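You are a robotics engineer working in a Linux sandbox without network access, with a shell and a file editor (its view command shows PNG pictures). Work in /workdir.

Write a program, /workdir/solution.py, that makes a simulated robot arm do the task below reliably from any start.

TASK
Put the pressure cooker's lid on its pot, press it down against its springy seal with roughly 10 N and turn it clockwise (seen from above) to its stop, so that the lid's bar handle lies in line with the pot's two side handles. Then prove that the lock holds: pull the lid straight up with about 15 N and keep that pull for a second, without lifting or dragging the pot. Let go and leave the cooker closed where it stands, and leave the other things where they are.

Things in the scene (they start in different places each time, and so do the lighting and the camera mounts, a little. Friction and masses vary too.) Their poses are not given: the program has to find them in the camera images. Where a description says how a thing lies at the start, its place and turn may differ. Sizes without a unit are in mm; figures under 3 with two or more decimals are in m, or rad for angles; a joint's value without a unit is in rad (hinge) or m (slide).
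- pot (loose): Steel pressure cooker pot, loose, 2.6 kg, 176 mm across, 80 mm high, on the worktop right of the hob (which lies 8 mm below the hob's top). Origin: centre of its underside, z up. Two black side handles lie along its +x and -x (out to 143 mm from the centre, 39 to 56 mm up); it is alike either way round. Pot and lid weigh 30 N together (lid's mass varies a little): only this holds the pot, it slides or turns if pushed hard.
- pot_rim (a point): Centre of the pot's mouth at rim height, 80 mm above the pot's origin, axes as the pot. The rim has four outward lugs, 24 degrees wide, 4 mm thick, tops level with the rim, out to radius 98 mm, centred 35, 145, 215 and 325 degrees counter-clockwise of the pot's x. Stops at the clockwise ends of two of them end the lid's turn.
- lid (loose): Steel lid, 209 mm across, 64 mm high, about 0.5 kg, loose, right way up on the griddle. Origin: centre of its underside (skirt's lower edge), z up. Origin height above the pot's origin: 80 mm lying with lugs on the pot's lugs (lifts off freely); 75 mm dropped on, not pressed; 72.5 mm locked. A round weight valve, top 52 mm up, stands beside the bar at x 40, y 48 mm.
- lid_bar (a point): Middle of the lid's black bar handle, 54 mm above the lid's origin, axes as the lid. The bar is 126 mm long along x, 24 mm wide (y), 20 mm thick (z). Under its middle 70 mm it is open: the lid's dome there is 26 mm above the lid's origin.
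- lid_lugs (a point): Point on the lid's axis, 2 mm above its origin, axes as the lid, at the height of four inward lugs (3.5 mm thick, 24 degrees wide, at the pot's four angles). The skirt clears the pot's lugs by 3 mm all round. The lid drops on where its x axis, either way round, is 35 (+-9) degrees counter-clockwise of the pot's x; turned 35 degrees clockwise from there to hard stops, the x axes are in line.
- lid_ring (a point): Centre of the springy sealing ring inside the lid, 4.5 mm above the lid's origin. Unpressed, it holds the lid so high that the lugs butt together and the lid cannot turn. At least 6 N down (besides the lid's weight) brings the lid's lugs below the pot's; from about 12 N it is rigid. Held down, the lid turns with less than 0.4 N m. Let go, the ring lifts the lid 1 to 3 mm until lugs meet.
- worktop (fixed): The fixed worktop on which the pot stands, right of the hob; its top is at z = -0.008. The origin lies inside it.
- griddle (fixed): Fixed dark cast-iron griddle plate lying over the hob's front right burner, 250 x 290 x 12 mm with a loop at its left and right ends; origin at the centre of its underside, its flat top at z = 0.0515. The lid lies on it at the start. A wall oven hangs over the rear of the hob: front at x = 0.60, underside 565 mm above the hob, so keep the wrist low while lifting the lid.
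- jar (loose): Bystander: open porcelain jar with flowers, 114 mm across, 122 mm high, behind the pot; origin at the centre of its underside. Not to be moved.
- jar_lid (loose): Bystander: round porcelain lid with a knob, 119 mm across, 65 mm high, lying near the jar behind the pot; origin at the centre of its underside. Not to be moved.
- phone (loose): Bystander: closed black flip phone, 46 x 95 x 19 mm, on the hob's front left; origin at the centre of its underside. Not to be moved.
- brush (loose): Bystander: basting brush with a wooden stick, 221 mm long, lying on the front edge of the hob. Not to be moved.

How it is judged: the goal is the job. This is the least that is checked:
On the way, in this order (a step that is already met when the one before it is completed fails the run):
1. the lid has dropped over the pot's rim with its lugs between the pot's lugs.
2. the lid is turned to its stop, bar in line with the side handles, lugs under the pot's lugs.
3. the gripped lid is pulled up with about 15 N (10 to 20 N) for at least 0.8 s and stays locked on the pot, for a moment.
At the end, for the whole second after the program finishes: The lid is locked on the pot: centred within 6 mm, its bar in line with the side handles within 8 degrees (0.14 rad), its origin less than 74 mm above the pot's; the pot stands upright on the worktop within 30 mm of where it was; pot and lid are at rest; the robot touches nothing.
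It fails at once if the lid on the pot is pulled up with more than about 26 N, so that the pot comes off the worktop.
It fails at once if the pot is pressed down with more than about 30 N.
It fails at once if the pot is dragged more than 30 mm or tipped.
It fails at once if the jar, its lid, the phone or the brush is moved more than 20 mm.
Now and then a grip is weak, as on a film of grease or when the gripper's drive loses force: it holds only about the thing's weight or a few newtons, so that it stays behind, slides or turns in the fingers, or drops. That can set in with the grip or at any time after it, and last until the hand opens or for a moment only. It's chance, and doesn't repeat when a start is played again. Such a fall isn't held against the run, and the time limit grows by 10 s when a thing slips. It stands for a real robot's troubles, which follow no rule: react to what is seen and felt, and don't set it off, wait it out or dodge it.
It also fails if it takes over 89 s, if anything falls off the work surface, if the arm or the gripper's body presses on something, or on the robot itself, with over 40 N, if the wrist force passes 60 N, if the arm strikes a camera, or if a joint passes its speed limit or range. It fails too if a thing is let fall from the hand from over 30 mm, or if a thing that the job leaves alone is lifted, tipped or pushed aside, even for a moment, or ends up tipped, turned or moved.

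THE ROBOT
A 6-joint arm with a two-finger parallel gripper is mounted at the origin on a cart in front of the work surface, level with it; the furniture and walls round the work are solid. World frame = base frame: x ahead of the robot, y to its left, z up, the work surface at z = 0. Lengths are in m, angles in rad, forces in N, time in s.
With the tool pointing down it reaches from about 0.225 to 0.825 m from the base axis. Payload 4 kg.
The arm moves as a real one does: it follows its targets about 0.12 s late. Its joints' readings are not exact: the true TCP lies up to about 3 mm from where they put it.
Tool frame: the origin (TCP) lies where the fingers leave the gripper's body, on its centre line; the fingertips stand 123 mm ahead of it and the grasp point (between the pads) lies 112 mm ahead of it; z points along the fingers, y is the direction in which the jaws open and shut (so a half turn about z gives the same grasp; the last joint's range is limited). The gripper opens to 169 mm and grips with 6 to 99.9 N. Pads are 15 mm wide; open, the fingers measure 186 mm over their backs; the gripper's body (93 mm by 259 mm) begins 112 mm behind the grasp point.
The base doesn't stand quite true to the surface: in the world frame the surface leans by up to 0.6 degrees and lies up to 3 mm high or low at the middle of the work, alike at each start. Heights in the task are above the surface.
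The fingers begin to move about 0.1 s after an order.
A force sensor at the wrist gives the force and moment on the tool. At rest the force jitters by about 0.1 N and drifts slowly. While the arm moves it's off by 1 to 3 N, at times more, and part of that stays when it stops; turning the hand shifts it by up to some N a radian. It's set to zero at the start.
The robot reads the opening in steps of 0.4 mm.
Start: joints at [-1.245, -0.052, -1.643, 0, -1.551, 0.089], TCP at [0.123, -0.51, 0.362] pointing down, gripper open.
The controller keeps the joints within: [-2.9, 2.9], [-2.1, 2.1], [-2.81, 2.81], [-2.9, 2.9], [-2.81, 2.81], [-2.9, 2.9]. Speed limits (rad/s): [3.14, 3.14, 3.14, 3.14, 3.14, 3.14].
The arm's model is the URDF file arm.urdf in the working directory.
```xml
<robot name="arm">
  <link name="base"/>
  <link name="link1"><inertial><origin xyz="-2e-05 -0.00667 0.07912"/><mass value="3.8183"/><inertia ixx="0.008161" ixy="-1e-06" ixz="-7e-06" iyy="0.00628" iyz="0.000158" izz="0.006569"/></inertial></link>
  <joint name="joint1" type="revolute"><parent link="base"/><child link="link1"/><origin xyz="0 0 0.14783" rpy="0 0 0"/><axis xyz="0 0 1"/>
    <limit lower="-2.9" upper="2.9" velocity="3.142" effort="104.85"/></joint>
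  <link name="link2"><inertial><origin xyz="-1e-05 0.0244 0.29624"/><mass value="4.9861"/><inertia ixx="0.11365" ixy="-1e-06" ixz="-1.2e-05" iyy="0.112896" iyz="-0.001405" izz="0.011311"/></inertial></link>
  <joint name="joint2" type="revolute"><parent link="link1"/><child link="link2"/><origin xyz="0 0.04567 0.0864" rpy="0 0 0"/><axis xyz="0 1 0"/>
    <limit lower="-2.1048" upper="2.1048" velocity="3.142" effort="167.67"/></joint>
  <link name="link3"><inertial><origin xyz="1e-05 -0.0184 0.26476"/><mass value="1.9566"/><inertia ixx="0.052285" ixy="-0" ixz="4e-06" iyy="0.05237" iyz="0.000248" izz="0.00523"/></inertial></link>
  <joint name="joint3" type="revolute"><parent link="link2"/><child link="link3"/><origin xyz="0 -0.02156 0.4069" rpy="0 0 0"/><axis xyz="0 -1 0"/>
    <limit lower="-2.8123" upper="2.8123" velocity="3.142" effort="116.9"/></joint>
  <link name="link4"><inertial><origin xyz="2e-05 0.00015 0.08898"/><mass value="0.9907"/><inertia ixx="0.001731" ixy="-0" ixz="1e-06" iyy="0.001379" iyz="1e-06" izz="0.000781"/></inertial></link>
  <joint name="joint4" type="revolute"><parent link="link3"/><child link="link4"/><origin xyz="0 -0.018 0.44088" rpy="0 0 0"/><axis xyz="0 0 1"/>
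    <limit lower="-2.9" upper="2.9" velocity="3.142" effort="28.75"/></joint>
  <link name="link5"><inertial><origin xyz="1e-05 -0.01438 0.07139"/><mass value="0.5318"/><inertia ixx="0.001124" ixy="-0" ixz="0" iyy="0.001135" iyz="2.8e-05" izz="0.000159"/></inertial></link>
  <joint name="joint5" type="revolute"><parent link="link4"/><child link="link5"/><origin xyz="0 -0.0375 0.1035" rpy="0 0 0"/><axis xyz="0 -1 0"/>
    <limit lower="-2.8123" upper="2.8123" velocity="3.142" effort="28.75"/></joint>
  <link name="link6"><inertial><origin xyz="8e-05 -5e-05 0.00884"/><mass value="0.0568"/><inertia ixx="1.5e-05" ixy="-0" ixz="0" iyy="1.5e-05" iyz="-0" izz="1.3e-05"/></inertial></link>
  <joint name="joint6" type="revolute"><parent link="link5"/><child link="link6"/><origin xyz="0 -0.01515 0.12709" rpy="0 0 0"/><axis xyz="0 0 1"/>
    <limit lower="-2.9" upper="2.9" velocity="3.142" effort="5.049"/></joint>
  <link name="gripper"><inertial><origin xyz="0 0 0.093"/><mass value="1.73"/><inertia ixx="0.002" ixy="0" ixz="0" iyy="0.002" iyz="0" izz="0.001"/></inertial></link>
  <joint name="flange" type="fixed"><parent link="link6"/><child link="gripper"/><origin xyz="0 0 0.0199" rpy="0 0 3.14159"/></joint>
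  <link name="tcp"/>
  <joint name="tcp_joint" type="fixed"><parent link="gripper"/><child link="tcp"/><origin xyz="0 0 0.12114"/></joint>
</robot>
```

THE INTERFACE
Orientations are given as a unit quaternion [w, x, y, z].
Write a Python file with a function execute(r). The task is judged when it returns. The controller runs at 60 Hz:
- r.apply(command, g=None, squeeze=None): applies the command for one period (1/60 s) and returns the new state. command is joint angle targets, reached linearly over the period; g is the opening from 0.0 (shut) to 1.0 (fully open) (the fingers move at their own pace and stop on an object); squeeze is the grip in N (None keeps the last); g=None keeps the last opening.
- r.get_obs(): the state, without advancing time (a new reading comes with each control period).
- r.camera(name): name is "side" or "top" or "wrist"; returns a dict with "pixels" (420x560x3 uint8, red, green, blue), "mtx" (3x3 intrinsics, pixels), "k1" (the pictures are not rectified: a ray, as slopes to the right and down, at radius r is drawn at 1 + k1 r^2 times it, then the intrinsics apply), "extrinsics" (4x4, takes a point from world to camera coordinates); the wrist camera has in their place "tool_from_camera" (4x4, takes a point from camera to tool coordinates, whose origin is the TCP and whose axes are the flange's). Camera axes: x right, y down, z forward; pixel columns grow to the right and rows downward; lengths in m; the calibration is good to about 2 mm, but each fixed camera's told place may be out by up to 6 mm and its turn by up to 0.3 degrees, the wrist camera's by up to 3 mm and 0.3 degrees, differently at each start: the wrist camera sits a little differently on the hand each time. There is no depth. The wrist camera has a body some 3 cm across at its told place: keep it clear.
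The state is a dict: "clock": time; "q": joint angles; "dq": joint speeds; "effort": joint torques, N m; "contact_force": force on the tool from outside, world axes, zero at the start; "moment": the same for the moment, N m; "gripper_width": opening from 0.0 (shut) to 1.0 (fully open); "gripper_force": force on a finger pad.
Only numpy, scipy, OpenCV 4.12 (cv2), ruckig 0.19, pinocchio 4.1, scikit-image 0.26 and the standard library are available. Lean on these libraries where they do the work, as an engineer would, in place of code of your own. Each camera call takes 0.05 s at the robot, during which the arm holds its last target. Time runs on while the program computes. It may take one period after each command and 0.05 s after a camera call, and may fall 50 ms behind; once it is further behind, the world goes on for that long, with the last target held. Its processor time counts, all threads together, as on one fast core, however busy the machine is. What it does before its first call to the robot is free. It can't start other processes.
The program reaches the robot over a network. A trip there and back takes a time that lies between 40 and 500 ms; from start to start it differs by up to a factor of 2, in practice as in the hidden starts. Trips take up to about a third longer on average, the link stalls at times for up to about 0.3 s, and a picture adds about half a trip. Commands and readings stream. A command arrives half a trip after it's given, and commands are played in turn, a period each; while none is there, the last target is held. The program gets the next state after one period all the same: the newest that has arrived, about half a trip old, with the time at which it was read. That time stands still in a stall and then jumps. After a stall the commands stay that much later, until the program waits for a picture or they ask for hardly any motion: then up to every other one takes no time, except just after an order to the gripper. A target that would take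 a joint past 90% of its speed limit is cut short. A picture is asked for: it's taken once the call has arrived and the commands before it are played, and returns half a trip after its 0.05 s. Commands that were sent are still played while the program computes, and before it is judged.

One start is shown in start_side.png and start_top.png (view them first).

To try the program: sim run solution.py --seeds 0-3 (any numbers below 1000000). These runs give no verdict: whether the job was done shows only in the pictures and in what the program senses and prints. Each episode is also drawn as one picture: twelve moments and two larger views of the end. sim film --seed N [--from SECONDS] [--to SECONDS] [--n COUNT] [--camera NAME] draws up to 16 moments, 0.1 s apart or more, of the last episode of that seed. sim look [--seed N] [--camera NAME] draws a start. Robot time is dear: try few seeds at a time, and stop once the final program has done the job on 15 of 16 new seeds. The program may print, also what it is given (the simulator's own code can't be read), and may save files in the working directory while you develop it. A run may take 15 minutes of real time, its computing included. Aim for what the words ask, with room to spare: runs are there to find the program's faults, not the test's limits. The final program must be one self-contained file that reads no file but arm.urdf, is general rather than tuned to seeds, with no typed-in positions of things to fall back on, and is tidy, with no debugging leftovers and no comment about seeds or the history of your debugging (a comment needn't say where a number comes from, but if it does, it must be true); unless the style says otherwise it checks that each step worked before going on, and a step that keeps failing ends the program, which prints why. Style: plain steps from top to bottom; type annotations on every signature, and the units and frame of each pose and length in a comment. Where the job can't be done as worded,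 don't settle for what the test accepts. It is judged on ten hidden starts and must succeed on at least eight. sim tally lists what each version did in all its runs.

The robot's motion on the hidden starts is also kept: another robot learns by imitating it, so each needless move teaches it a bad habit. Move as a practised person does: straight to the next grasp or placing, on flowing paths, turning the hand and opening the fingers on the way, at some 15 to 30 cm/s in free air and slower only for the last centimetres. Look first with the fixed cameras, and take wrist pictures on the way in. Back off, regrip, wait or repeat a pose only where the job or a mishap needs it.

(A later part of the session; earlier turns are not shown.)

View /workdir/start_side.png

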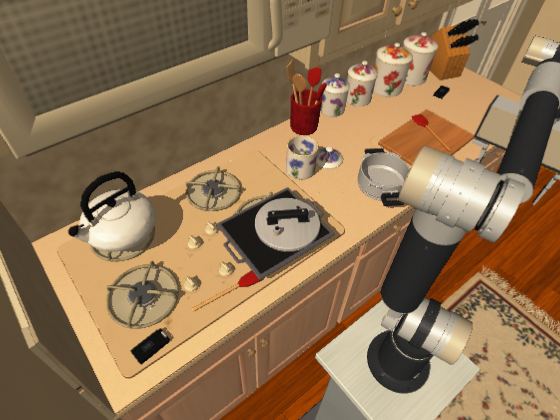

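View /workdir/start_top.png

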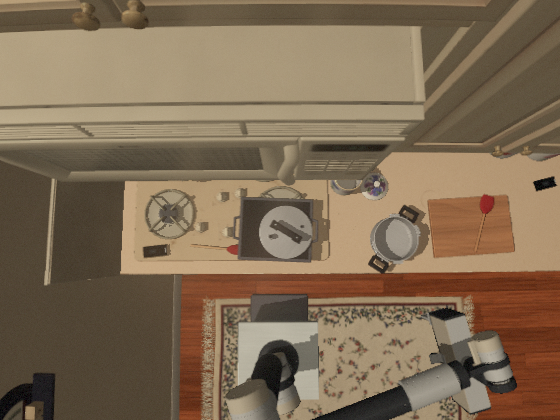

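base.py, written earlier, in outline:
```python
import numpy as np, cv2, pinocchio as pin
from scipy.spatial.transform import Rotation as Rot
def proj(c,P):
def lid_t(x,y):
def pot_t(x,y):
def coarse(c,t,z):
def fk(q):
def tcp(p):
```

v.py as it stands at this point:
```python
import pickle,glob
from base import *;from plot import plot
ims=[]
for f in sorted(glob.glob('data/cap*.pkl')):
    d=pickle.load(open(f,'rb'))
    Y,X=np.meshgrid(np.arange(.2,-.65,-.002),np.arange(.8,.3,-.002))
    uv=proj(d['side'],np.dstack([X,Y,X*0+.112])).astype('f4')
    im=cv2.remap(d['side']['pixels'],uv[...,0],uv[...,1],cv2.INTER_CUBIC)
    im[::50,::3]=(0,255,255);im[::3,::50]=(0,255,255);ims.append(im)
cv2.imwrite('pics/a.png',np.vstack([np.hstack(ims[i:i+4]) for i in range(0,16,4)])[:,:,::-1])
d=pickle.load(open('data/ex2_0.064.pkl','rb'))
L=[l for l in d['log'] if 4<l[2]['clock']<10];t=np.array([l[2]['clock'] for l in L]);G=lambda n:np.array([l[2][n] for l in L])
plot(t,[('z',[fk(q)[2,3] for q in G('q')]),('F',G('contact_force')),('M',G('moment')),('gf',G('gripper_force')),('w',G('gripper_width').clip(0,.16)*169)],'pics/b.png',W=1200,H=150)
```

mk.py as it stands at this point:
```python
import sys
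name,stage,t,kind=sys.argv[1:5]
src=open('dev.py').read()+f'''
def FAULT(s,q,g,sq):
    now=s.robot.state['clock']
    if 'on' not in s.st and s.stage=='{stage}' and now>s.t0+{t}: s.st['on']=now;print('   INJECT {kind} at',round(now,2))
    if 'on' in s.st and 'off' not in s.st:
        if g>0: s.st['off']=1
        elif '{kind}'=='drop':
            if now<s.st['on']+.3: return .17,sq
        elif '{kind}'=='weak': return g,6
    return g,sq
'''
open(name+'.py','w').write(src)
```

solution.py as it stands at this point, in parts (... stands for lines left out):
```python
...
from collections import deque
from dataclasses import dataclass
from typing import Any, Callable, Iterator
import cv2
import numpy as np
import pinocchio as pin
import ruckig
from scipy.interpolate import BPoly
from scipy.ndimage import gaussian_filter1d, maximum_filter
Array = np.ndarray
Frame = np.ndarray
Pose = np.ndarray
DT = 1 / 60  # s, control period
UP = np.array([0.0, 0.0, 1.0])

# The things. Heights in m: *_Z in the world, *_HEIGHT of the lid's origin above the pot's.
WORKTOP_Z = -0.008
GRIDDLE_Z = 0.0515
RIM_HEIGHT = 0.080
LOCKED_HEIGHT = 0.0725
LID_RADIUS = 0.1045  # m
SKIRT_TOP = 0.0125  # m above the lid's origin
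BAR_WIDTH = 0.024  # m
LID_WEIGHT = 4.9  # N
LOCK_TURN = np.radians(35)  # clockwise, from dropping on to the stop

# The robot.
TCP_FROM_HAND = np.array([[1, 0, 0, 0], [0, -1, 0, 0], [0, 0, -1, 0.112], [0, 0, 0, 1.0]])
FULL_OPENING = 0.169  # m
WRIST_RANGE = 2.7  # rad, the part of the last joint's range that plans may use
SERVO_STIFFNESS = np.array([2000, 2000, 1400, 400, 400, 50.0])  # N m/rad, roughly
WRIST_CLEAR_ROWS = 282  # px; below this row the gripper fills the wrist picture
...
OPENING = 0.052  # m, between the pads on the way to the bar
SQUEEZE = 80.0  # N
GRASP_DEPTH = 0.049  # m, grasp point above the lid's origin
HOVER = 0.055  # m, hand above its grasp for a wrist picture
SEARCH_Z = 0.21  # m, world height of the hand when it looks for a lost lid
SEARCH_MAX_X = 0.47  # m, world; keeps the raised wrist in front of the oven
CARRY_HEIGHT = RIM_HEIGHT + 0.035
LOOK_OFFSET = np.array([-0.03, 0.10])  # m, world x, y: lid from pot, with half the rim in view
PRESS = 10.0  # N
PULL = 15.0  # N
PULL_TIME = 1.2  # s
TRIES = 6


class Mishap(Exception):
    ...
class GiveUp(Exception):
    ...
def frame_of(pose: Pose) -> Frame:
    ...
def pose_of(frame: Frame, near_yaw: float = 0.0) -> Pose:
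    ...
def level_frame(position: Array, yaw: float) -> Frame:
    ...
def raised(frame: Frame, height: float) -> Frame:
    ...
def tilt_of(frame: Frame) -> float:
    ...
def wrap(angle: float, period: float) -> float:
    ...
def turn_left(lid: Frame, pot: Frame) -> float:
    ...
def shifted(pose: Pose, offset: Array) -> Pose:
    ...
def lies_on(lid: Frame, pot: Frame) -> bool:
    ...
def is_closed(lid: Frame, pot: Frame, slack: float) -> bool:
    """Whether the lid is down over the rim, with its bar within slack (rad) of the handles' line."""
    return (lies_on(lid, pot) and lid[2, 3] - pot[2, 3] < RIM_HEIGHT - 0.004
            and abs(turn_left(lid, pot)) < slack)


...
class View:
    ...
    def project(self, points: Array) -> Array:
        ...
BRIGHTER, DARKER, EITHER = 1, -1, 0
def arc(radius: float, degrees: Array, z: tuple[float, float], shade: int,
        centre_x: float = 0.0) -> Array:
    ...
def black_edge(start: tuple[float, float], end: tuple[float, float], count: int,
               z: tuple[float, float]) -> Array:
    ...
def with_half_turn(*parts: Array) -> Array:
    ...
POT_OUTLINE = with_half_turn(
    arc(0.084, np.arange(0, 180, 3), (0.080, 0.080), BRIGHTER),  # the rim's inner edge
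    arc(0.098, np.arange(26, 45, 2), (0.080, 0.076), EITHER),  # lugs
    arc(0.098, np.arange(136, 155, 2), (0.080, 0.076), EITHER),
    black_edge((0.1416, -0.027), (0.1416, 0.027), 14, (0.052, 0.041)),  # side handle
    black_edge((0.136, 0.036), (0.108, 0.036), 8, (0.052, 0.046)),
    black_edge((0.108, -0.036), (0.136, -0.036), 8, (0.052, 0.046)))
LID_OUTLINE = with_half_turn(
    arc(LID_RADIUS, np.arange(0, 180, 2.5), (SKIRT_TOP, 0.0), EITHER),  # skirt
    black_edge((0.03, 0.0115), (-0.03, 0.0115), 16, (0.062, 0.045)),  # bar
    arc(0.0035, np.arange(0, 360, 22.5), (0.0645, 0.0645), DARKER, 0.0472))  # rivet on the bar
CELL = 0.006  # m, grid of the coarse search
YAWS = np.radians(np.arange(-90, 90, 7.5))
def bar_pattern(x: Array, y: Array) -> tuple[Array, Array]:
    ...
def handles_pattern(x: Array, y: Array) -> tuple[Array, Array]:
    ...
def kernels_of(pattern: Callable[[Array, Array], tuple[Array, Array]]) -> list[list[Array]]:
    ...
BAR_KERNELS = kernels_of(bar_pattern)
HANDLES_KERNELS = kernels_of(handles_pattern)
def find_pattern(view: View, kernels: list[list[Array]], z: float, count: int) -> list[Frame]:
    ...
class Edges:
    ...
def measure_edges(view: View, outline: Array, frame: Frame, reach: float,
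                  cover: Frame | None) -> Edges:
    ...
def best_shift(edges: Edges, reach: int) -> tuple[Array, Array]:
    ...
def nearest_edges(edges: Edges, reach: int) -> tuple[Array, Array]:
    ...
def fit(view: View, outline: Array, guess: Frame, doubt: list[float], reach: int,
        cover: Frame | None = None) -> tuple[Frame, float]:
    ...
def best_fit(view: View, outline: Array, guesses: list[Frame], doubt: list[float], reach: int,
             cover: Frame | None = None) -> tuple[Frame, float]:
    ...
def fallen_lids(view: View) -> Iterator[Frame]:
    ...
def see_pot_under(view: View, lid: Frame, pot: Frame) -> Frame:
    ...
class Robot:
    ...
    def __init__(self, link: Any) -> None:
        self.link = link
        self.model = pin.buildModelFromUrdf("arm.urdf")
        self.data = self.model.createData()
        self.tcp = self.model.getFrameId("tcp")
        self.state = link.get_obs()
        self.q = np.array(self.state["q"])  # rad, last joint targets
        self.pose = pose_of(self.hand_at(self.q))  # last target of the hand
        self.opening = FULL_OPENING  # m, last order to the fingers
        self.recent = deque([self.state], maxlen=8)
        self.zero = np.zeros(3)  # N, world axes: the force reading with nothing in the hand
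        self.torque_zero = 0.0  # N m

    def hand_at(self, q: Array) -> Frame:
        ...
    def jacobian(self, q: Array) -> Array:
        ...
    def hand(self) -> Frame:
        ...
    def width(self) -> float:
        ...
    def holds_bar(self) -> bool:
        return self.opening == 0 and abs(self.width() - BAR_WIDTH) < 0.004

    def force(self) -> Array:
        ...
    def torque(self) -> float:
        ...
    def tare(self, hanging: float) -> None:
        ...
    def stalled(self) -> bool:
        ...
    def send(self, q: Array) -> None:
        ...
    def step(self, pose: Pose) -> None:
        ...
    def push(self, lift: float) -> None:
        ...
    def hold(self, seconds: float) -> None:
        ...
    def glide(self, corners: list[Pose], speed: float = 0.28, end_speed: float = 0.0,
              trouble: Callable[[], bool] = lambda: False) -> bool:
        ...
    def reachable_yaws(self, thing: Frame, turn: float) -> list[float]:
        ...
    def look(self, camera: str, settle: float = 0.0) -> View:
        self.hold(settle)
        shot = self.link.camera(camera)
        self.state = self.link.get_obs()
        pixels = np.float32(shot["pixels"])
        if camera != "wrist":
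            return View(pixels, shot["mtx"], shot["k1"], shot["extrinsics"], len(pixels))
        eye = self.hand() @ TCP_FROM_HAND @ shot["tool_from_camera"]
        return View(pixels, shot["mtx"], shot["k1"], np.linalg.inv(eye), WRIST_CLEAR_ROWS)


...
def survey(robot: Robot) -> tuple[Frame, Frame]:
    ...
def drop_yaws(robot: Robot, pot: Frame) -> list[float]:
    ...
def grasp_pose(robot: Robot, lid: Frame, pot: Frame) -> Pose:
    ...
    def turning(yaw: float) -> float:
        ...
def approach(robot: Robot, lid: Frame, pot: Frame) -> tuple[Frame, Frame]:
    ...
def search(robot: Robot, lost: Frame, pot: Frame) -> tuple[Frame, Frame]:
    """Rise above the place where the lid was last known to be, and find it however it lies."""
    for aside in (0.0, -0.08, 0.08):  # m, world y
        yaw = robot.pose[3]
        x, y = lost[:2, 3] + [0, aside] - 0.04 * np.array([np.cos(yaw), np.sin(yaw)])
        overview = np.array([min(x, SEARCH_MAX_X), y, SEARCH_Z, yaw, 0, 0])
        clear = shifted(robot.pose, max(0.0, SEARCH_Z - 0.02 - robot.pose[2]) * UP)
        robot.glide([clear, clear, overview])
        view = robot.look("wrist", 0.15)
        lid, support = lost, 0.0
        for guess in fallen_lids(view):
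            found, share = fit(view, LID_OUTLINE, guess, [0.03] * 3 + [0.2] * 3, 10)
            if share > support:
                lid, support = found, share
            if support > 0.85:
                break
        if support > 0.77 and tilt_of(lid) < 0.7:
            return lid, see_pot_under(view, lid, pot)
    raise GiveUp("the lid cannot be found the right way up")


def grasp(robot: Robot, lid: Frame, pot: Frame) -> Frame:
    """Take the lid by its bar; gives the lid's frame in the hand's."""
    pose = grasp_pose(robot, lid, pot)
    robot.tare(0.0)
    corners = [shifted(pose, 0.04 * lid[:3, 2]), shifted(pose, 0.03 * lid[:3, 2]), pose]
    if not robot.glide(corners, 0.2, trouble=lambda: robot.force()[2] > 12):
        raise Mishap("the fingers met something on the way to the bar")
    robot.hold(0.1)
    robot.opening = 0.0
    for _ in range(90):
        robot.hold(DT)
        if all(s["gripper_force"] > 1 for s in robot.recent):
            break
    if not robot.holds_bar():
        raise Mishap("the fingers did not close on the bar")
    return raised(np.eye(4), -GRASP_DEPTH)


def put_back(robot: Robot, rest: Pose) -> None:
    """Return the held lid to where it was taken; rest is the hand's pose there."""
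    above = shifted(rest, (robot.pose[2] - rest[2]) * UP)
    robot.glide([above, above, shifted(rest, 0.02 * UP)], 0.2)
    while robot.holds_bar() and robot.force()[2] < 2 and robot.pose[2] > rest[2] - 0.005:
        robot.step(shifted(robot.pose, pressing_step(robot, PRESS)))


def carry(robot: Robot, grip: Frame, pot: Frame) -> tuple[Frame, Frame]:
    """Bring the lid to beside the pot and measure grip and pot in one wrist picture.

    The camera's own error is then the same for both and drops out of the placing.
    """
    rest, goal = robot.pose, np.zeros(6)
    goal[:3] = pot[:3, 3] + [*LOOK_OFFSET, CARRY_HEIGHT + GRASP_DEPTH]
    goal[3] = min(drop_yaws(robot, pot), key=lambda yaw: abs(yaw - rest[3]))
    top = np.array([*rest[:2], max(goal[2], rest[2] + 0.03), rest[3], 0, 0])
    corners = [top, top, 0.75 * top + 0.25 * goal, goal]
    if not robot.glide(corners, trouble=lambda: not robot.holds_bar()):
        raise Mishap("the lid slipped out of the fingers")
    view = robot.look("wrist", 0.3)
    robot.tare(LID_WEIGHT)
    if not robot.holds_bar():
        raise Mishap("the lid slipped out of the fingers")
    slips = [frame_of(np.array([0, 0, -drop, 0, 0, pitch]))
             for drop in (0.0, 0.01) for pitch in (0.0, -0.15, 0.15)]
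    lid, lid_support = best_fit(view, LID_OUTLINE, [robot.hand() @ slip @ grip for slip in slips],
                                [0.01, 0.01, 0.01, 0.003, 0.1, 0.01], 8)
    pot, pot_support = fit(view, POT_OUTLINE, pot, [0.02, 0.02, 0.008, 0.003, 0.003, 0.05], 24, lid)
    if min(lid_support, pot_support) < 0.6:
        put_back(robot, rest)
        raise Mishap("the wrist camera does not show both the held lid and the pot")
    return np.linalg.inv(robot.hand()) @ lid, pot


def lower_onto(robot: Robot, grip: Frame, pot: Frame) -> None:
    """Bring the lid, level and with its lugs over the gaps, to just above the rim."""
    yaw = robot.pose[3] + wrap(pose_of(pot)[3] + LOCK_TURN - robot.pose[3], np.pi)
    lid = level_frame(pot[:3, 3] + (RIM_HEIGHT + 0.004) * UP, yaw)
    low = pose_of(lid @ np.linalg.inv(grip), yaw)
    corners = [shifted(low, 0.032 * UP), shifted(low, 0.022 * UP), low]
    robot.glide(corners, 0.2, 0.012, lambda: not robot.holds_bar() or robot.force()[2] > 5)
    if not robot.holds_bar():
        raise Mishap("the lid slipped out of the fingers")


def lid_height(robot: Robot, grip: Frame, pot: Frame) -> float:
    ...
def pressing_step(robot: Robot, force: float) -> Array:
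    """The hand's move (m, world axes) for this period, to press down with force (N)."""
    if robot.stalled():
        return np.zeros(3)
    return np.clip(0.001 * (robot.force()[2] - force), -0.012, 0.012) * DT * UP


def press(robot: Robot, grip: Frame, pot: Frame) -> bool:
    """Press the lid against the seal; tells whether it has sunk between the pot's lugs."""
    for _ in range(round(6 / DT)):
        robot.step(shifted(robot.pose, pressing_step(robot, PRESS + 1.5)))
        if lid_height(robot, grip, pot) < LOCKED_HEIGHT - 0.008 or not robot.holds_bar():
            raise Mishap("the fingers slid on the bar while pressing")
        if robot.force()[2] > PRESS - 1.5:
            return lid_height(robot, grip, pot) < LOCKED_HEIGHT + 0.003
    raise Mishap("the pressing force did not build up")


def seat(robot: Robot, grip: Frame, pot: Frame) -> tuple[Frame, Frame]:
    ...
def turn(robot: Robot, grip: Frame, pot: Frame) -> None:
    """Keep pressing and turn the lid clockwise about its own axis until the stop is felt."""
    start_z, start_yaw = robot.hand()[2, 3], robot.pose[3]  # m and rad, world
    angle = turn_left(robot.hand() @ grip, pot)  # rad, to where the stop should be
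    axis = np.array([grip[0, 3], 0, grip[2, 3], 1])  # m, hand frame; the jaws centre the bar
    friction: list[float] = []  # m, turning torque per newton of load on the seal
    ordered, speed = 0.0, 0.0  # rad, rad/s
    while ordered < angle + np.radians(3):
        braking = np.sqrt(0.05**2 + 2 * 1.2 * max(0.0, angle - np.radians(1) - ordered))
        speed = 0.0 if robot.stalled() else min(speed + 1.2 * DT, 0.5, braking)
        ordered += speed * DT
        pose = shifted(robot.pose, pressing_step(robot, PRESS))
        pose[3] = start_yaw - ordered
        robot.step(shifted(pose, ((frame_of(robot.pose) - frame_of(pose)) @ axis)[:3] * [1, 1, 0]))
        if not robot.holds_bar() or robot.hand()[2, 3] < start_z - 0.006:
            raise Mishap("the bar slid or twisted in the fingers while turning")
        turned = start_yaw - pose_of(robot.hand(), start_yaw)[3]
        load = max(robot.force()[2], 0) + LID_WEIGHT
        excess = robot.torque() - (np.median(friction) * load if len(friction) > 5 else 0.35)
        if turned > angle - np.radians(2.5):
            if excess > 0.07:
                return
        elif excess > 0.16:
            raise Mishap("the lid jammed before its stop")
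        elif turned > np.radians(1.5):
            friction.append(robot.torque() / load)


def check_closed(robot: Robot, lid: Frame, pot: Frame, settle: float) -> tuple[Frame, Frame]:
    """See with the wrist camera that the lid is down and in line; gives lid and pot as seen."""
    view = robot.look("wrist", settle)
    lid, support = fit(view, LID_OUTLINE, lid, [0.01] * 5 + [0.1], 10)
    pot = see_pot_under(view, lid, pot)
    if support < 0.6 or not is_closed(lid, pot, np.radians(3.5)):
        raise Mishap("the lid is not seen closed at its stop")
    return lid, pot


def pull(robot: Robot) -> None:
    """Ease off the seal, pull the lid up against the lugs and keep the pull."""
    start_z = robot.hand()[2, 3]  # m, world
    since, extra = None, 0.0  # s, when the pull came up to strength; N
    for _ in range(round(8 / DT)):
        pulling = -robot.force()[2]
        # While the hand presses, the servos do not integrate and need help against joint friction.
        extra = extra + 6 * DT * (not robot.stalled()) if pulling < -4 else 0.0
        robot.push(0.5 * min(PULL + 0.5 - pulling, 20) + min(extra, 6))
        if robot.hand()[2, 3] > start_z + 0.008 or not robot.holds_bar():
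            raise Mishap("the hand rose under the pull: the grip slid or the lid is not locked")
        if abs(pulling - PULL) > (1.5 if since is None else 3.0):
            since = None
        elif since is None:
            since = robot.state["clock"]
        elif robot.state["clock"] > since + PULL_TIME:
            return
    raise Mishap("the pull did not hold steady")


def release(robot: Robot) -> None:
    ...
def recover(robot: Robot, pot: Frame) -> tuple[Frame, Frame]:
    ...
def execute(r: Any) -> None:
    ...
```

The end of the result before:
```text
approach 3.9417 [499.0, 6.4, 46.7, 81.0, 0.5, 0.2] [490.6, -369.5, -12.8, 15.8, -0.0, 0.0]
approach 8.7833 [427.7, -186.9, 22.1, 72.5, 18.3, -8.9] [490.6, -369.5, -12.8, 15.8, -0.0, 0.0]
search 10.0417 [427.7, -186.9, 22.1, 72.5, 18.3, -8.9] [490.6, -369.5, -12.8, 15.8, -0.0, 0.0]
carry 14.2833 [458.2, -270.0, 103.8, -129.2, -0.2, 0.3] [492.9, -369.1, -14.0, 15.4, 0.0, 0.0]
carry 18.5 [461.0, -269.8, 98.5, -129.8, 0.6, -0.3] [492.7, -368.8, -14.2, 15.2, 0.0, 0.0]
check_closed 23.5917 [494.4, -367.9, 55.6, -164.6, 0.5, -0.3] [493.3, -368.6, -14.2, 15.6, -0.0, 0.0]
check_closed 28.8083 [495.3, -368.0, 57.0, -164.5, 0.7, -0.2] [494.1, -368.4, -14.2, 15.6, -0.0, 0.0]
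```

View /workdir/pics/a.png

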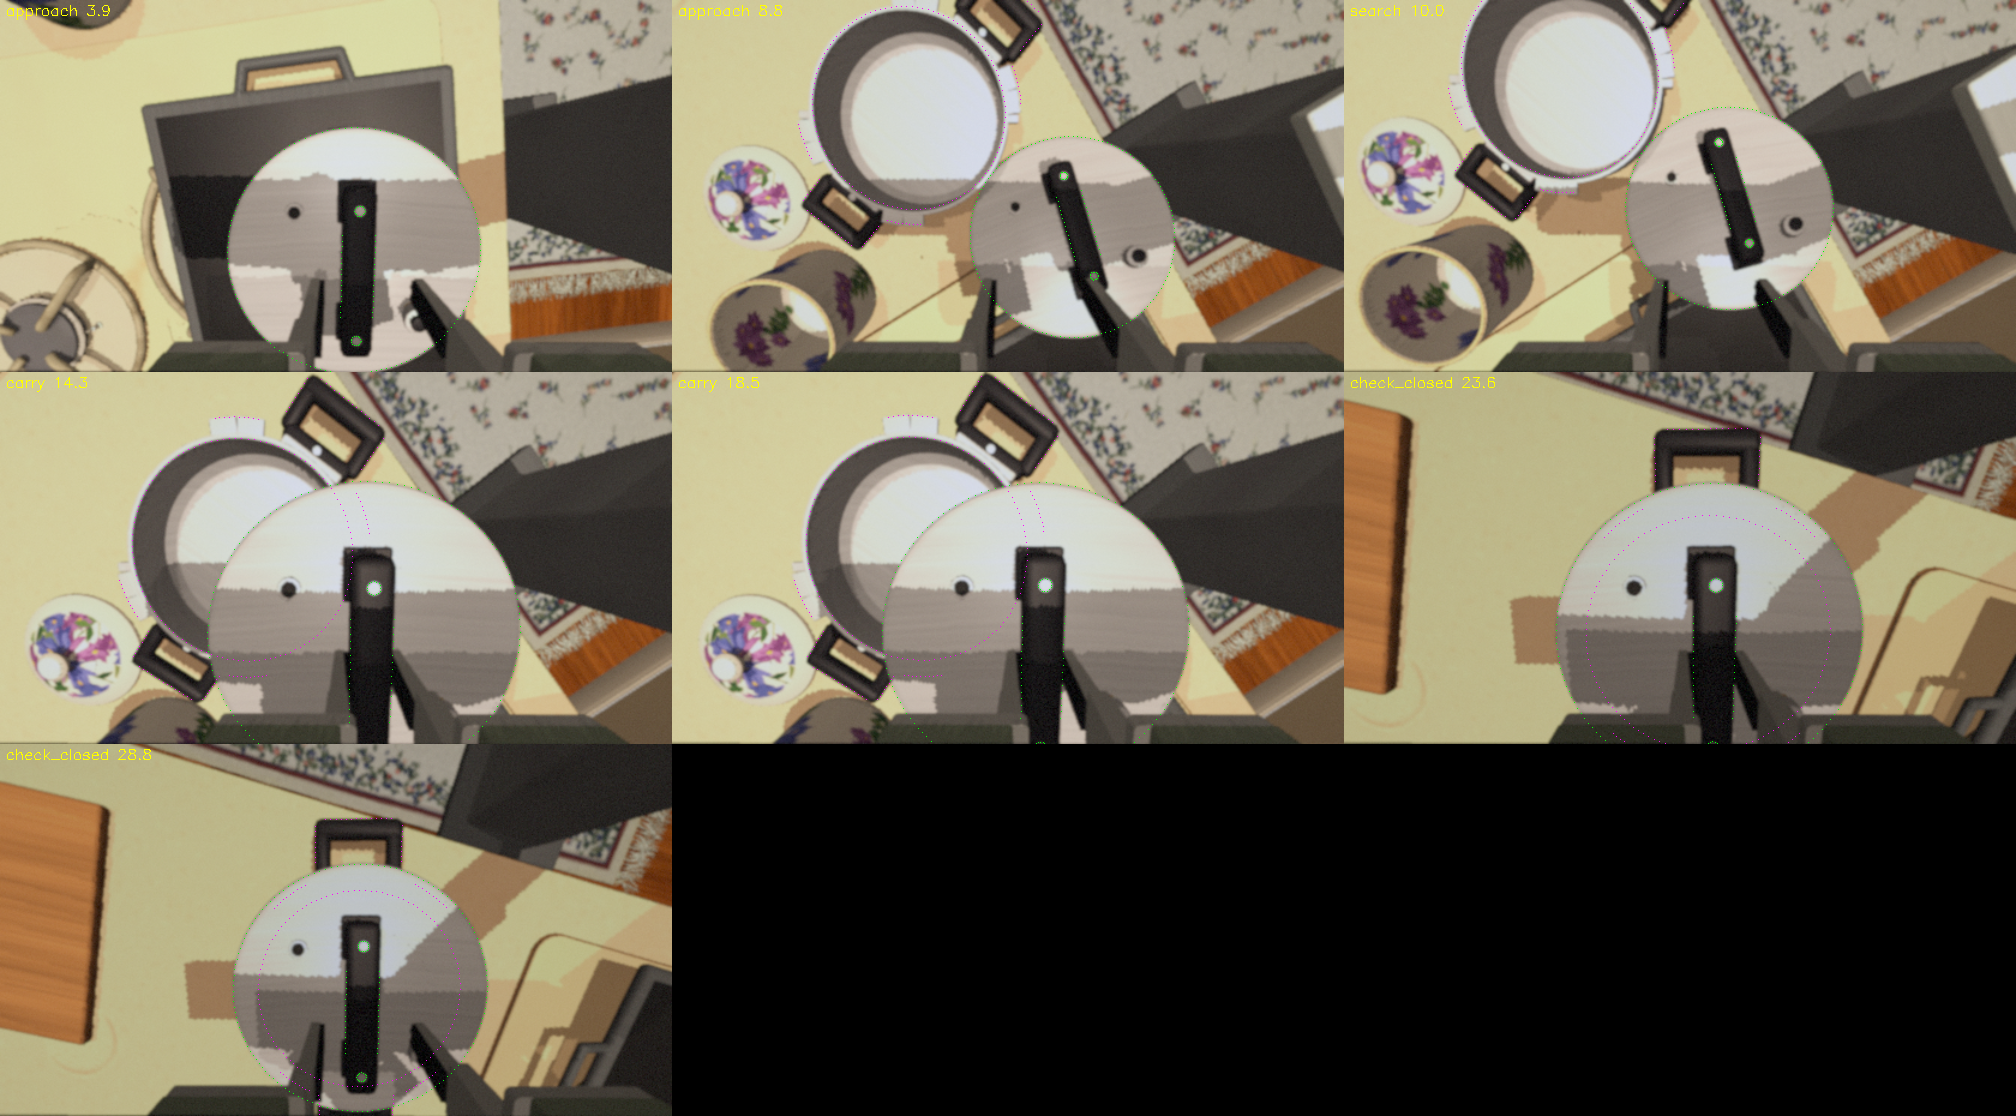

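```bash
cd /workdir; cat > v.py <<'E'
import pickle,glob
from solution import *
from base import fk
for f in sorted(glob.glob('logs/*.pkl')):
  d=pickle.load(open(f,'rb'))
  for st,n,c,o in d['pics'][1:]:
    m=[m for m in d['marks'] if m[0]==st and m[1]<=o['clock']]
    if st!='carry' or not m:continue
    v=View(np.float32(c['pixels']),c['mtx'],c['k1'],np.linalg.inv(fk(o['q'])@c['tool_from_camera']),282)
    H=fk(o['q'])@np.linalg.inv(TCP_FROM_HAND);out=[]
    for D in([.01,.01,.01,.003,.1,.01],[.01,.01,.01,.05,.05,.03]):
        L,s=fit(v,LID_OUTLINE,H@m[-1][3][0],D,8);out+=[(pose_of(np.linalg.inv(H)@L)*[1e3,1e3,1e3,57.3,57.3,57.3]).round(1).tolist(),round(s,2)]
    print(f[5:9],*out,round(o['gripper_width']*169,1))
E
python3 v.py
```

```text
0324 [0.4, 0.7, -49.0, -0.3, -0.1, 0.0] 0.88 [0.4, 0.7, -49.0, -0.5, -0.2, 0.0] 0.88 23.2
0324 [-1.6, 0.7, -49.1, -0.3, -0.1, 0.0] 0.86 [-1.7, 0.7, -49.1, -0.5, -0.1, 0.1] 0.85 23.2
1707 [0.5, 0.6, -49.3, -0.3, 0.0, -0.2] 0.87 [0.5, 0.6, -49.3, -0.3, 0.0, -0.2] 0.86 23.2
2520 [1.1, -2.3, -50.4, -0.1, -0.2, 0.0] 0.84 [0.9, -2.3, -50.4, -0.4, -0.3, 0.1] 0.84 23.2
4318 [2.2, -0.8, -47.2, -0.2, -0.1, -0.4] 0.84 [2.1, -0.8, -47.3, -0.5, -0.3, -0.4] 0.84 23.5
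4318 [1.9, -1.0, -51.5, -0.3, -0.2, 0.6] 0.85 [1.9, -0.9, -51.6, -0.6, -0.4, 0.6] 0.84 23.5
4648 [1.3, -2.2, -50.1, -0.1, -0.1, -0.3] 0.81 [1.3, -2.3, -50.1, -0.3, -0.3, -0.2] 0.8 23.5
5030 [1.1, -0.7, -50.2, -0.3, -0.1, -0.6] 0.87 [1.1, -0.7, -50.1, -0.4, -0.2, -0.6] 0.89 23.5
6558 [0.9, -1.7, -49.7, 0.0, -0.2, -0.6] 0.86 [0.9, -1.7, -49.7, -0.2, -0.4, -0.6] 0.88 23.2
6898 [-1.1, -2.4, -50.2, -0.2, -0.1, 0.4] 0.85 [-1.1, -2.4, -50.2, -0.4, -0.2, 0.4] 0.86 23.5
9527 [0.0, -3.0, -58.0, -0.1, -0.2, 0.1] 0.89 [0.0, -3.0, -58.0, -0.3, -0.4, 0.1] 0.92 23.5
9527 [-1.2, -3.0, -58.1, -0.2, -0.2, 1.3] 0.88 [-1.2, -3.0, -58.1, -0.4, -0.4, 1.3] 0.89 23.5
9861 [-2.9, -2.4, -48.8, -0.4, -0.1, 0.3] 0.81 [-2.9, -2.3, -48.8, -0.8, -0.4, 0.3] 0.81 23.5
```

```bash
cd /workdir; cat > ed.py <<'E'
s=open('solution.py').read()
def rep(a,b):
    global s
    assert s.count(a)==1,a
    s=s.replace(a,b)
def between(a,b,new):
    global s
    i=s.index(a);j=s.index(b,i) if b else len(s)
    s=s[:i]+new+s[j:]
rep("LOCKED_HEIGHT = 0.0725\n","LOCKED_HEIGHT = 0.0725\nSEATED_HEIGHT = 0.0735  # a pressed lid that stands higher has caught on a lug\n")
rep("< RIM_HEIGHT - 0.004\n","< LOCKED_HEIGHT + 0.0025\n")
rep("np.array([-0.03, 0.10])","np.array([-0.02, 0.10])")
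rep("        return self.opening == 0 and abs(self.width() - BAR_WIDTH) < 0.004\n","        return self.state[\"gripper_force\"] > 0.5 and abs(self.width() - BAR_WIDTH) < 0.004\n")
rep("        self.torque_zero = 0.0  # N m\n","        self.torque_zero = 0.0  # N m\n        self.camera_shift = 0.0  # m, along the hand's y: the wrist camera from its told place\n")
rep('''        eye = self.hand() @ TCP_FROM_HAND @ shot["tool_from_camera"]
''','''        mount = level_frame(np.array([0, self.camera_shift, 0]), 0.0) @ TCP_FROM_HAND
        eye = self.hand() @ mount @ shot["tool_from_camera"]
''')
rep("for aside in (0.0, -0.08, 0.08)","for aside in (0.0, -0.13, 0.13)")
between("def put_back","def lower_onto",'''def check_held(robot: Robot) -> None:
    if not robot.holds_bar():
        raise Mishap("the bar slipped out of the fingers or twisted in them")


def see_held_lid(view: View, lid: Frame) -> tuple[Frame, float]:
    """Fit a lid that may have slid down the pads or pivoted between them."""
    slips = [frame_of(np.array([0, 0, -drop, 0, 0, pitch]))
             for drop in (0.0, 0.01) for pitch in (0.0, -0.15, 0.15)]
    guesses = [raised(raised(lid, GRASP_DEPTH) @ slip, -GRASP_DEPTH) for slip in slips]
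    return best_fit(view, LID_OUTLINE, guesses, [0.01, 0.01, 0.01, 0.003, 0.1, 0.01], 8)


def put_back(robot: Robot, rest: Pose) -> None:
    """Return the held lid to where it was taken; rest is the hand's pose there."""
    above = shifted(rest, (robot.pose[2] - rest[2]) * UP)
    robot.glide([above, above, shifted(rest, 0.02 * UP)], 0.2, 0.012, lambda: not robot.holds_bar())
    while robot.holds_bar() and robot.force()[2] < 0 and robot.pose[2] > rest[2] - 0.005:
        robot.step(shifted(robot.pose, pressing_step(robot, PRESS)))


def carry(robot: Robot, grip: Frame, pot: Frame) -> tuple[Frame, Frame]:
    """Bring the lid to beside the pot and measure grip and pot in one wrist picture.

    The camera's own error is then the same for both and drops out of the placing.
    """
    rest, goal = robot.pose, np.zeros(6)
    goal[:3] = pot[:3, 3] + [*LOOK_OFFSET, CARRY_HEIGHT + GRASP_DEPTH]
    goal[3] = min(drop_yaws(robot, pot), key=lambda yaw: abs(yaw - rest[3]))
    uphill = -0.1 * frame_of(rest)[:2, 2]  # m, world x, y: draws a leaning lid's low edge clear
    top = np.array([*(rest[:2] + uphill), max(goal[2], rest[2] + 0.03), rest[3], 0, 0])
    robot.glide([top, top, 0.75 * top + 0.25 * goal, goal], trouble=lambda: not robot.holds_bar())
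    check_held(robot)
    view = robot.look("wrist", 0.3)
    check_held(robot)
    robot.tare(LID_WEIGHT)
    hand = robot.hand()
    lid, lid_support = see_held_lid(view, hand @ grip)
    pot, pot_support = fit(view, POT_OUTLINE, pot, [0.02, 0.02, 0.008, 0.003, 0.003, 0.05], 24, lid)
    if min(lid_support, pot_support) < 0.6:
        put_back(robot, rest)
        raise Mishap("the wrist camera does not show both the held lid and the pot")
    # The jaws centre the bar, so whatever the picture shows of it to one side is the camera's error.
    aside = (np.linalg.inv(hand) @ lid)[1, 3]  # m, along the hand's y
    robot.camera_shift -= aside
    correction = level_frame(-aside * hand[:3, 1], 0.0)
    return np.linalg.inv(hand) @ correction @ lid, correction @ pot


''')
rep('''    if not robot.holds_bar():
        raise Mishap("the lid slipped out of the fingers")
''','''    check_held(robot)
''')
between("def press(","def turn(",'''def press(robot: Robot, grip: Frame, pot: Frame) -> Frame:
    """Press the lid against the seal; gives the grip, seen afresh if the hand stops too high."""
    deadline = robot.state["clock"] + 6
    while robot.force()[2] < PRESS - 1.5:
        robot.step(shifted(robot.pose, pressing_step(robot, PRESS + 1.5)))
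        check_held(robot)
        if lid_height(robot, grip, pot) < LOCKED_HEIGHT - 0.008:
            raise Mishap("the fingers slid down the bar while pressing")
        if robot.state["clock"] > deadline:
            raise Mishap("the pressing force did not build up")
    if lid_height(robot, grip, pot) < SEATED_HEIGHT:
        return grip
    view = robot.look("wrist", 0.1)
    lid, support = see_held_lid(view, robot.hand() @ grip)
    if support < 0.6:
        raise Mishap("the wrist camera does not show the held lid")
    return np.linalg.inv(robot.hand()) @ lid


def seat(robot: Robot, grip: Frame, pot: Frame) -> tuple[Frame, Frame]:
    """Get the held lid over the rim and pressed down; gives the grip and the pot as last seen."""
    for attempt in range(3):
        if attempt > 0 or not lies_on(robot.hand() @ grip, pot):
            grip, pot = carry(robot, grip, pot)
            lower_onto(robot, grip, pot)
        grip = press(robot, grip, pot)
        if lid_height(robot, grip, pot) < SEATED_HEIGHT:
            return grip, pot
        print("The lid has caught on the rim.")
    raise Mishap("the lid does not drop over the rim")


''')
rep("    axis = np.array([grip[0, 3], 0, grip[2, 3], 1])  # m, hand frame; the jaws centre the bar\n","    axis = grip[:, 3]  # m, hand frame: a point on the lid's axis\n")
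rep("ordered < angle + np.radians(3)","ordered < angle + np.radians(4)")
rep('''        if not robot.holds_bar() or robot.hand()[2, 3] < start_z - 0.006:
            raise Mishap("the bar slid or twisted in the fingers while turning")
''','''        check_held(robot)
        if robot.hand()[2, 3] < start_z - 0.006:
            raise Mishap("the fingers slid down the bar while turning")
''')
rep('''        if robot.hand()[2, 3] > start_z + 0.008 or not robot.holds_bar():
''','''        check_held(robot)
        if robot.hand()[2, 3] > start_z + 0.008:
''')
rep('''    view = robot.look("wrist", settle)
    lid, support = fit(view, LID_OUTLINE, lid, [0.01] * 5 + [0.1], 10)
''','''    view = robot.look("wrist", settle)
    guesses = [raised(lid, height) for height in (0.0, 0.006)]
    lid, support = best_fit(view, LID_OUTLINE, guesses, [0.01] * 3 + [0.02] * 2 + [0.1], 10)
''')
open('solution.py','w').write(s)
E
python3 ed.py; sed -i 's/fits\[-7:\])/fits[-7:],round(robot.camera_shift*1e3,1))/' dev.py
python3 mk.py f1 carry 1.65 drop; python3 mk.py f2 carry 1.15 drop; python3 mk.py f3 lower_onto 0.9 drop; python3 mk.py f4 carry 0.0 weak
sim run f1.py --seeds 9 >o1 & sim run f2.py --seeds 13 >o2 & sim run f3.py --seeds 14 >o3 & sim run f4.py --seeds 15 >o4; wait; cat o1 o2 o3 o4
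```

```text
seed 9: ran (24.66 s, 0.66 s of it while the program computed)
  peaks (forces smoothed over 0.04 s; joint_speed as a share of its limit): {'wrist_N': 15.97, 'joint_speed': 0.18}
  printed:
      0.0 survey
      0.2 approach
          lid [ 4.956e+02 -2.410e+01  4.640e+01  6.790e+01  5.000e-01 -3.000e-01] sup 0.95 3
      4.1 grasp Fz -1.5..2.2 end 0.3 lat 6.0
       INJECT drop at 7.28
      5.6 carry
    Mishap: the bar slipped out of the fingers or twisted in them.
      7.9 release Fz -0.1..0.2 end -0.0 lat 0.9
      8.2 search
          lid [ 462.3 -237.9   59.1   27.6   -6.6   -1.9] sup 0.88 18
      9.6 grasp Fz -2.8..1.7 end -0.6 lat 5.9
     11.5 carry
          grip [ -1.7   0.  -49.8  -0.3  -0.   -0.3] sup [0.87, 0.39, 0.87, 0.87, 0.88, 0.85, 1.0] 2.8
     13.1 lower_onto Fz -5.7..-2.2 end -3.7 lat 3.1
     14.3 press Fz -5.4..8.6 end 8.6 lat 1.9 h 69.6
     16.0 turn Fz 8.7..12.1 end 11.7 lat 2.1 Mz med 0.24 end 0.38 left 1.3 h 68.5
     17.8 check_closed
          rel [ 0.8  1.1 69.1] left 1.7 pot moved [ 0.3 -0.2  0.  -0.9] [0.85, 0.85, 0.97, 1.0, 0.14, 0.17, 0.14]
     18.0 pull Fz -15.7..11.6 end -15.6 lat 2.2 in10-20 1.7s
     20.9 release Fz -15.7..1.2 end -0.1 lat 1.6
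     22.9 check_closed
          rel [-1.   1.  69.3] left 1.5 pot moved [ 1.  -0.1  0.   0.5] [0.93, 0.9, 1.0, 1.0, 0.07, 0.1, 0.1]
    The lid is locked and held the pull.
    log 5261
seed 9 drawn, picture: /workdir/pics/film_34_9.png
1 run
seed 13: ran (24.52 s, 0.77 s of it while the program computed)
  peaks (forces smoothed over 0.04 s; joint_speed as a share of its limit): {'wrist_N': 16.07, 'joint_speed': 0.2}
  printed:
      0.0 survey
      0.1 approach
          lid [ 4.955e+02  3.960e+01  4.730e+01  6.420e+01  5.000e-01 -3.000e-01] sup 0.97 3
      4.2 grasp Fz -2.1..1.2 end -0.2 lat 7.8
       INJECT drop at 6.87
      5.7 carry
    Mishap: the bar slipped out of the fingers or twisted in them.
      7.3 release Fz -0.4..1.4 end -0.1 lat 5.0
      7.7 search
          lid [ 462.9 -155.1   57.3   34.5   -5.5   -0. ] sup 0.97 18
      9.0 grasp Fz -1.7..2.2 end -0.1 lat 4.2
     11.1 carry
          grip [ -1.4   0.  -49.1  -0.3  -0.    0.1] sup [0.9, 0.9, 0.89, 0.89, 0.9, 0.87, 1.0] 3.1
     12.7 lower_onto Fz -8.0..-3.1 end -4.4 lat 4.9
     14.0 press Fz -5.7..8.7 end 8.7 lat 2.8 h 69.5
     15.6 turn Fz 8.6..12.1 end 10.7 lat 2.7 Mz med 0.29 end 0.42 left 1.0 h 68.7
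     17.4 check_closed
          rel [ 1.1  0.5 68.3] left 1.1 pot moved [ 0.1 -0.6  0.  -0.5] [0.93, 0.93, 1.0, 0.34, 0.17, 0.14, 0.11]
     17.6 pull Fz -15.5..10.9 end -15.3 lat 5.5 in10-20 1.6s
     20.5 release Fz -15.5..0.1 end 0.1 lat 4.3
     22.6 check_closed
          rel [ 1.3 -0.3 70.1] left 1.2 pot moved [ 0.8 -0.2  0.   0.2] [0.94, 0.94, 1.0, 0.86, 0.31, 0.1, 0.14]
    The lid is locked and held the pull.
    log 6870
seed 13 drawn, picture: /workdir/pics/film_33_13.png
1 run
seed 14: ran (22.32 s, 0.81 s of it while the program computed)
  peaks (forces smoothed over 0.04 s; joint_speed as a share of its limit): {'wrist_N': 15.35, 'joint_speed': 0.31}
  printed:
      0.0 survey
      0.1 approach
          lid [5.088e+02 2.090e+01 4.620e+01 6.420e+01 4.000e-01 1.000e-01] sup 0.97 3
      3.8 grasp Fz -2.0..3.1 end 2.2 lat 5.7
      5.2 carry
          grip [  0.6   0.  -49.2  -0.2  -0.   -0.2] sup [0.86, 0.86, 0.86, 0.86, 0.85, 0.86, 0.95] 1.9
       INJECT drop at 8.84
      7.9 lower_onto Fz -6.4..-0.4 end -1.8 lat 5.8
    Mishap: the bar slipped out of the fingers or twisted in them.
      9.1 release Fz -1.6..0.9 end 0.2 lat 0.8
      9.3 search
          lid [ 4.478e+02 -4.568e+02  6.070e+01  3.910e+01  1.000e-01  0.000e+00] sup 0.89 30
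     10.7 grasp Fz -1.8..1.9 end 0.4 lat 2.6
     12.7 press Fz 0.3..8.6 end 8.6 lat 2.6 h 70.8
     13.4 turn Fz 8.6..10.8 end 10.3 lat 2.9 Mz med 0.21 end 0.30 left 0.6 h 70.2
     15.5 check_closed
          rel [ 0.8  1.3 69.9] left 0.3 pot moved [-0.9 -0.7  0.  -0.1] [0.88, 0.88, 0.79, 0.5, 0.27, 0.14, 0.24]
     15.6 pull Fz -15.4..10.1 end -15.3 lat 3.1 in10-20 1.8s
     18.6 release Fz -15.4..0.3 end 0.3 lat 2.9
     20.6 check_closed
          rel [ 0.7  0.2 71.3] left -0.1 pot moved [0.5 0.6 0.  0.6] [0.93, 0.93, 0.87, 0.47, 0.3, 0.14, 0.24]
    The lid is locked and held the pull.
    log 5930
seed 14 drawn, picture: /workdir/pics/film_35_14.png
1 run
seed 15: ran (24.42 s, 1.1 s of it while the program computed)
  peaks (forces smoothed over 0.04 s; joint_speed as a share of its limit): {'wrist_N': 15.82, 'joint_speed': 0.36}
  printed:
      0.0 survey
      0.1 approach
          lid [ 5.094e+02  4.120e+01  4.770e+01 -4.190e+01  5.000e-01  4.000e-01] sup 0.97 3
      3.8 grasp Fz -1.4..4.0 end 2.1 lat 5.9
       INJECT weak at 5.31
      5.3 carry
    Mishap: the bar slipped out of the fingers or twisted in them.
      6.2 release Fz -0.2..2.7 end 0.3 lat 6.0
      6.5 search
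          lid [ 5.082e+02  4.170e+01  4.740e+01 -4.170e+01  5.000e-01  3.000e-01] sup 0.95 70
      7.9 grasp Fz -2.6..4.4 end 1.5 lat 5.4
     10.2 carry
          grip [  0.3   0.  -49.3  -0.4  -0.1   0.6] sup [0.87, 0.79, 0.88, 0.88, 0.79, 0.88, 0.99] -1.4
     12.8 lower_onto Fz -7.2..-3.5 end -4.6 lat 6.2
     14.1 press Fz -6.5..8.9 end 8.9 lat 2.9 h 71.3
     15.5 turn Fz 8.5..11.3 end 9.9 lat 2.9 Mz med 0.22 end 0.32 left 0.6 h 70.7
     17.6 check_closed
          rel [ 0.9 -0.1 70.1] left 1.1 pot moved [ 0.8  0.   0.  -0.5] [0.88, 0.87, 1.0, 0.36, 0.18, 0.11, 0.11]
     17.8 pull Fz -15.3..11.0 end -15.1 lat 4.0 in10-20 1.8s
     20.8 release Fz -15.4..0.9 end 0.8 lat 3.0
     22.7 check_closed
          rel [ 1.  -0.5 71. ] left 1.3 pot moved [0.3 0.1 0.  0.4] [0.92, 0.92, 1.0, 0.38, 0.14, 0.07, 0.11]
    The lid is locked and held the pull.
    log 8498
seed 15 drawn, picture: /workdir/pics/film_32_15.png
1 run
```

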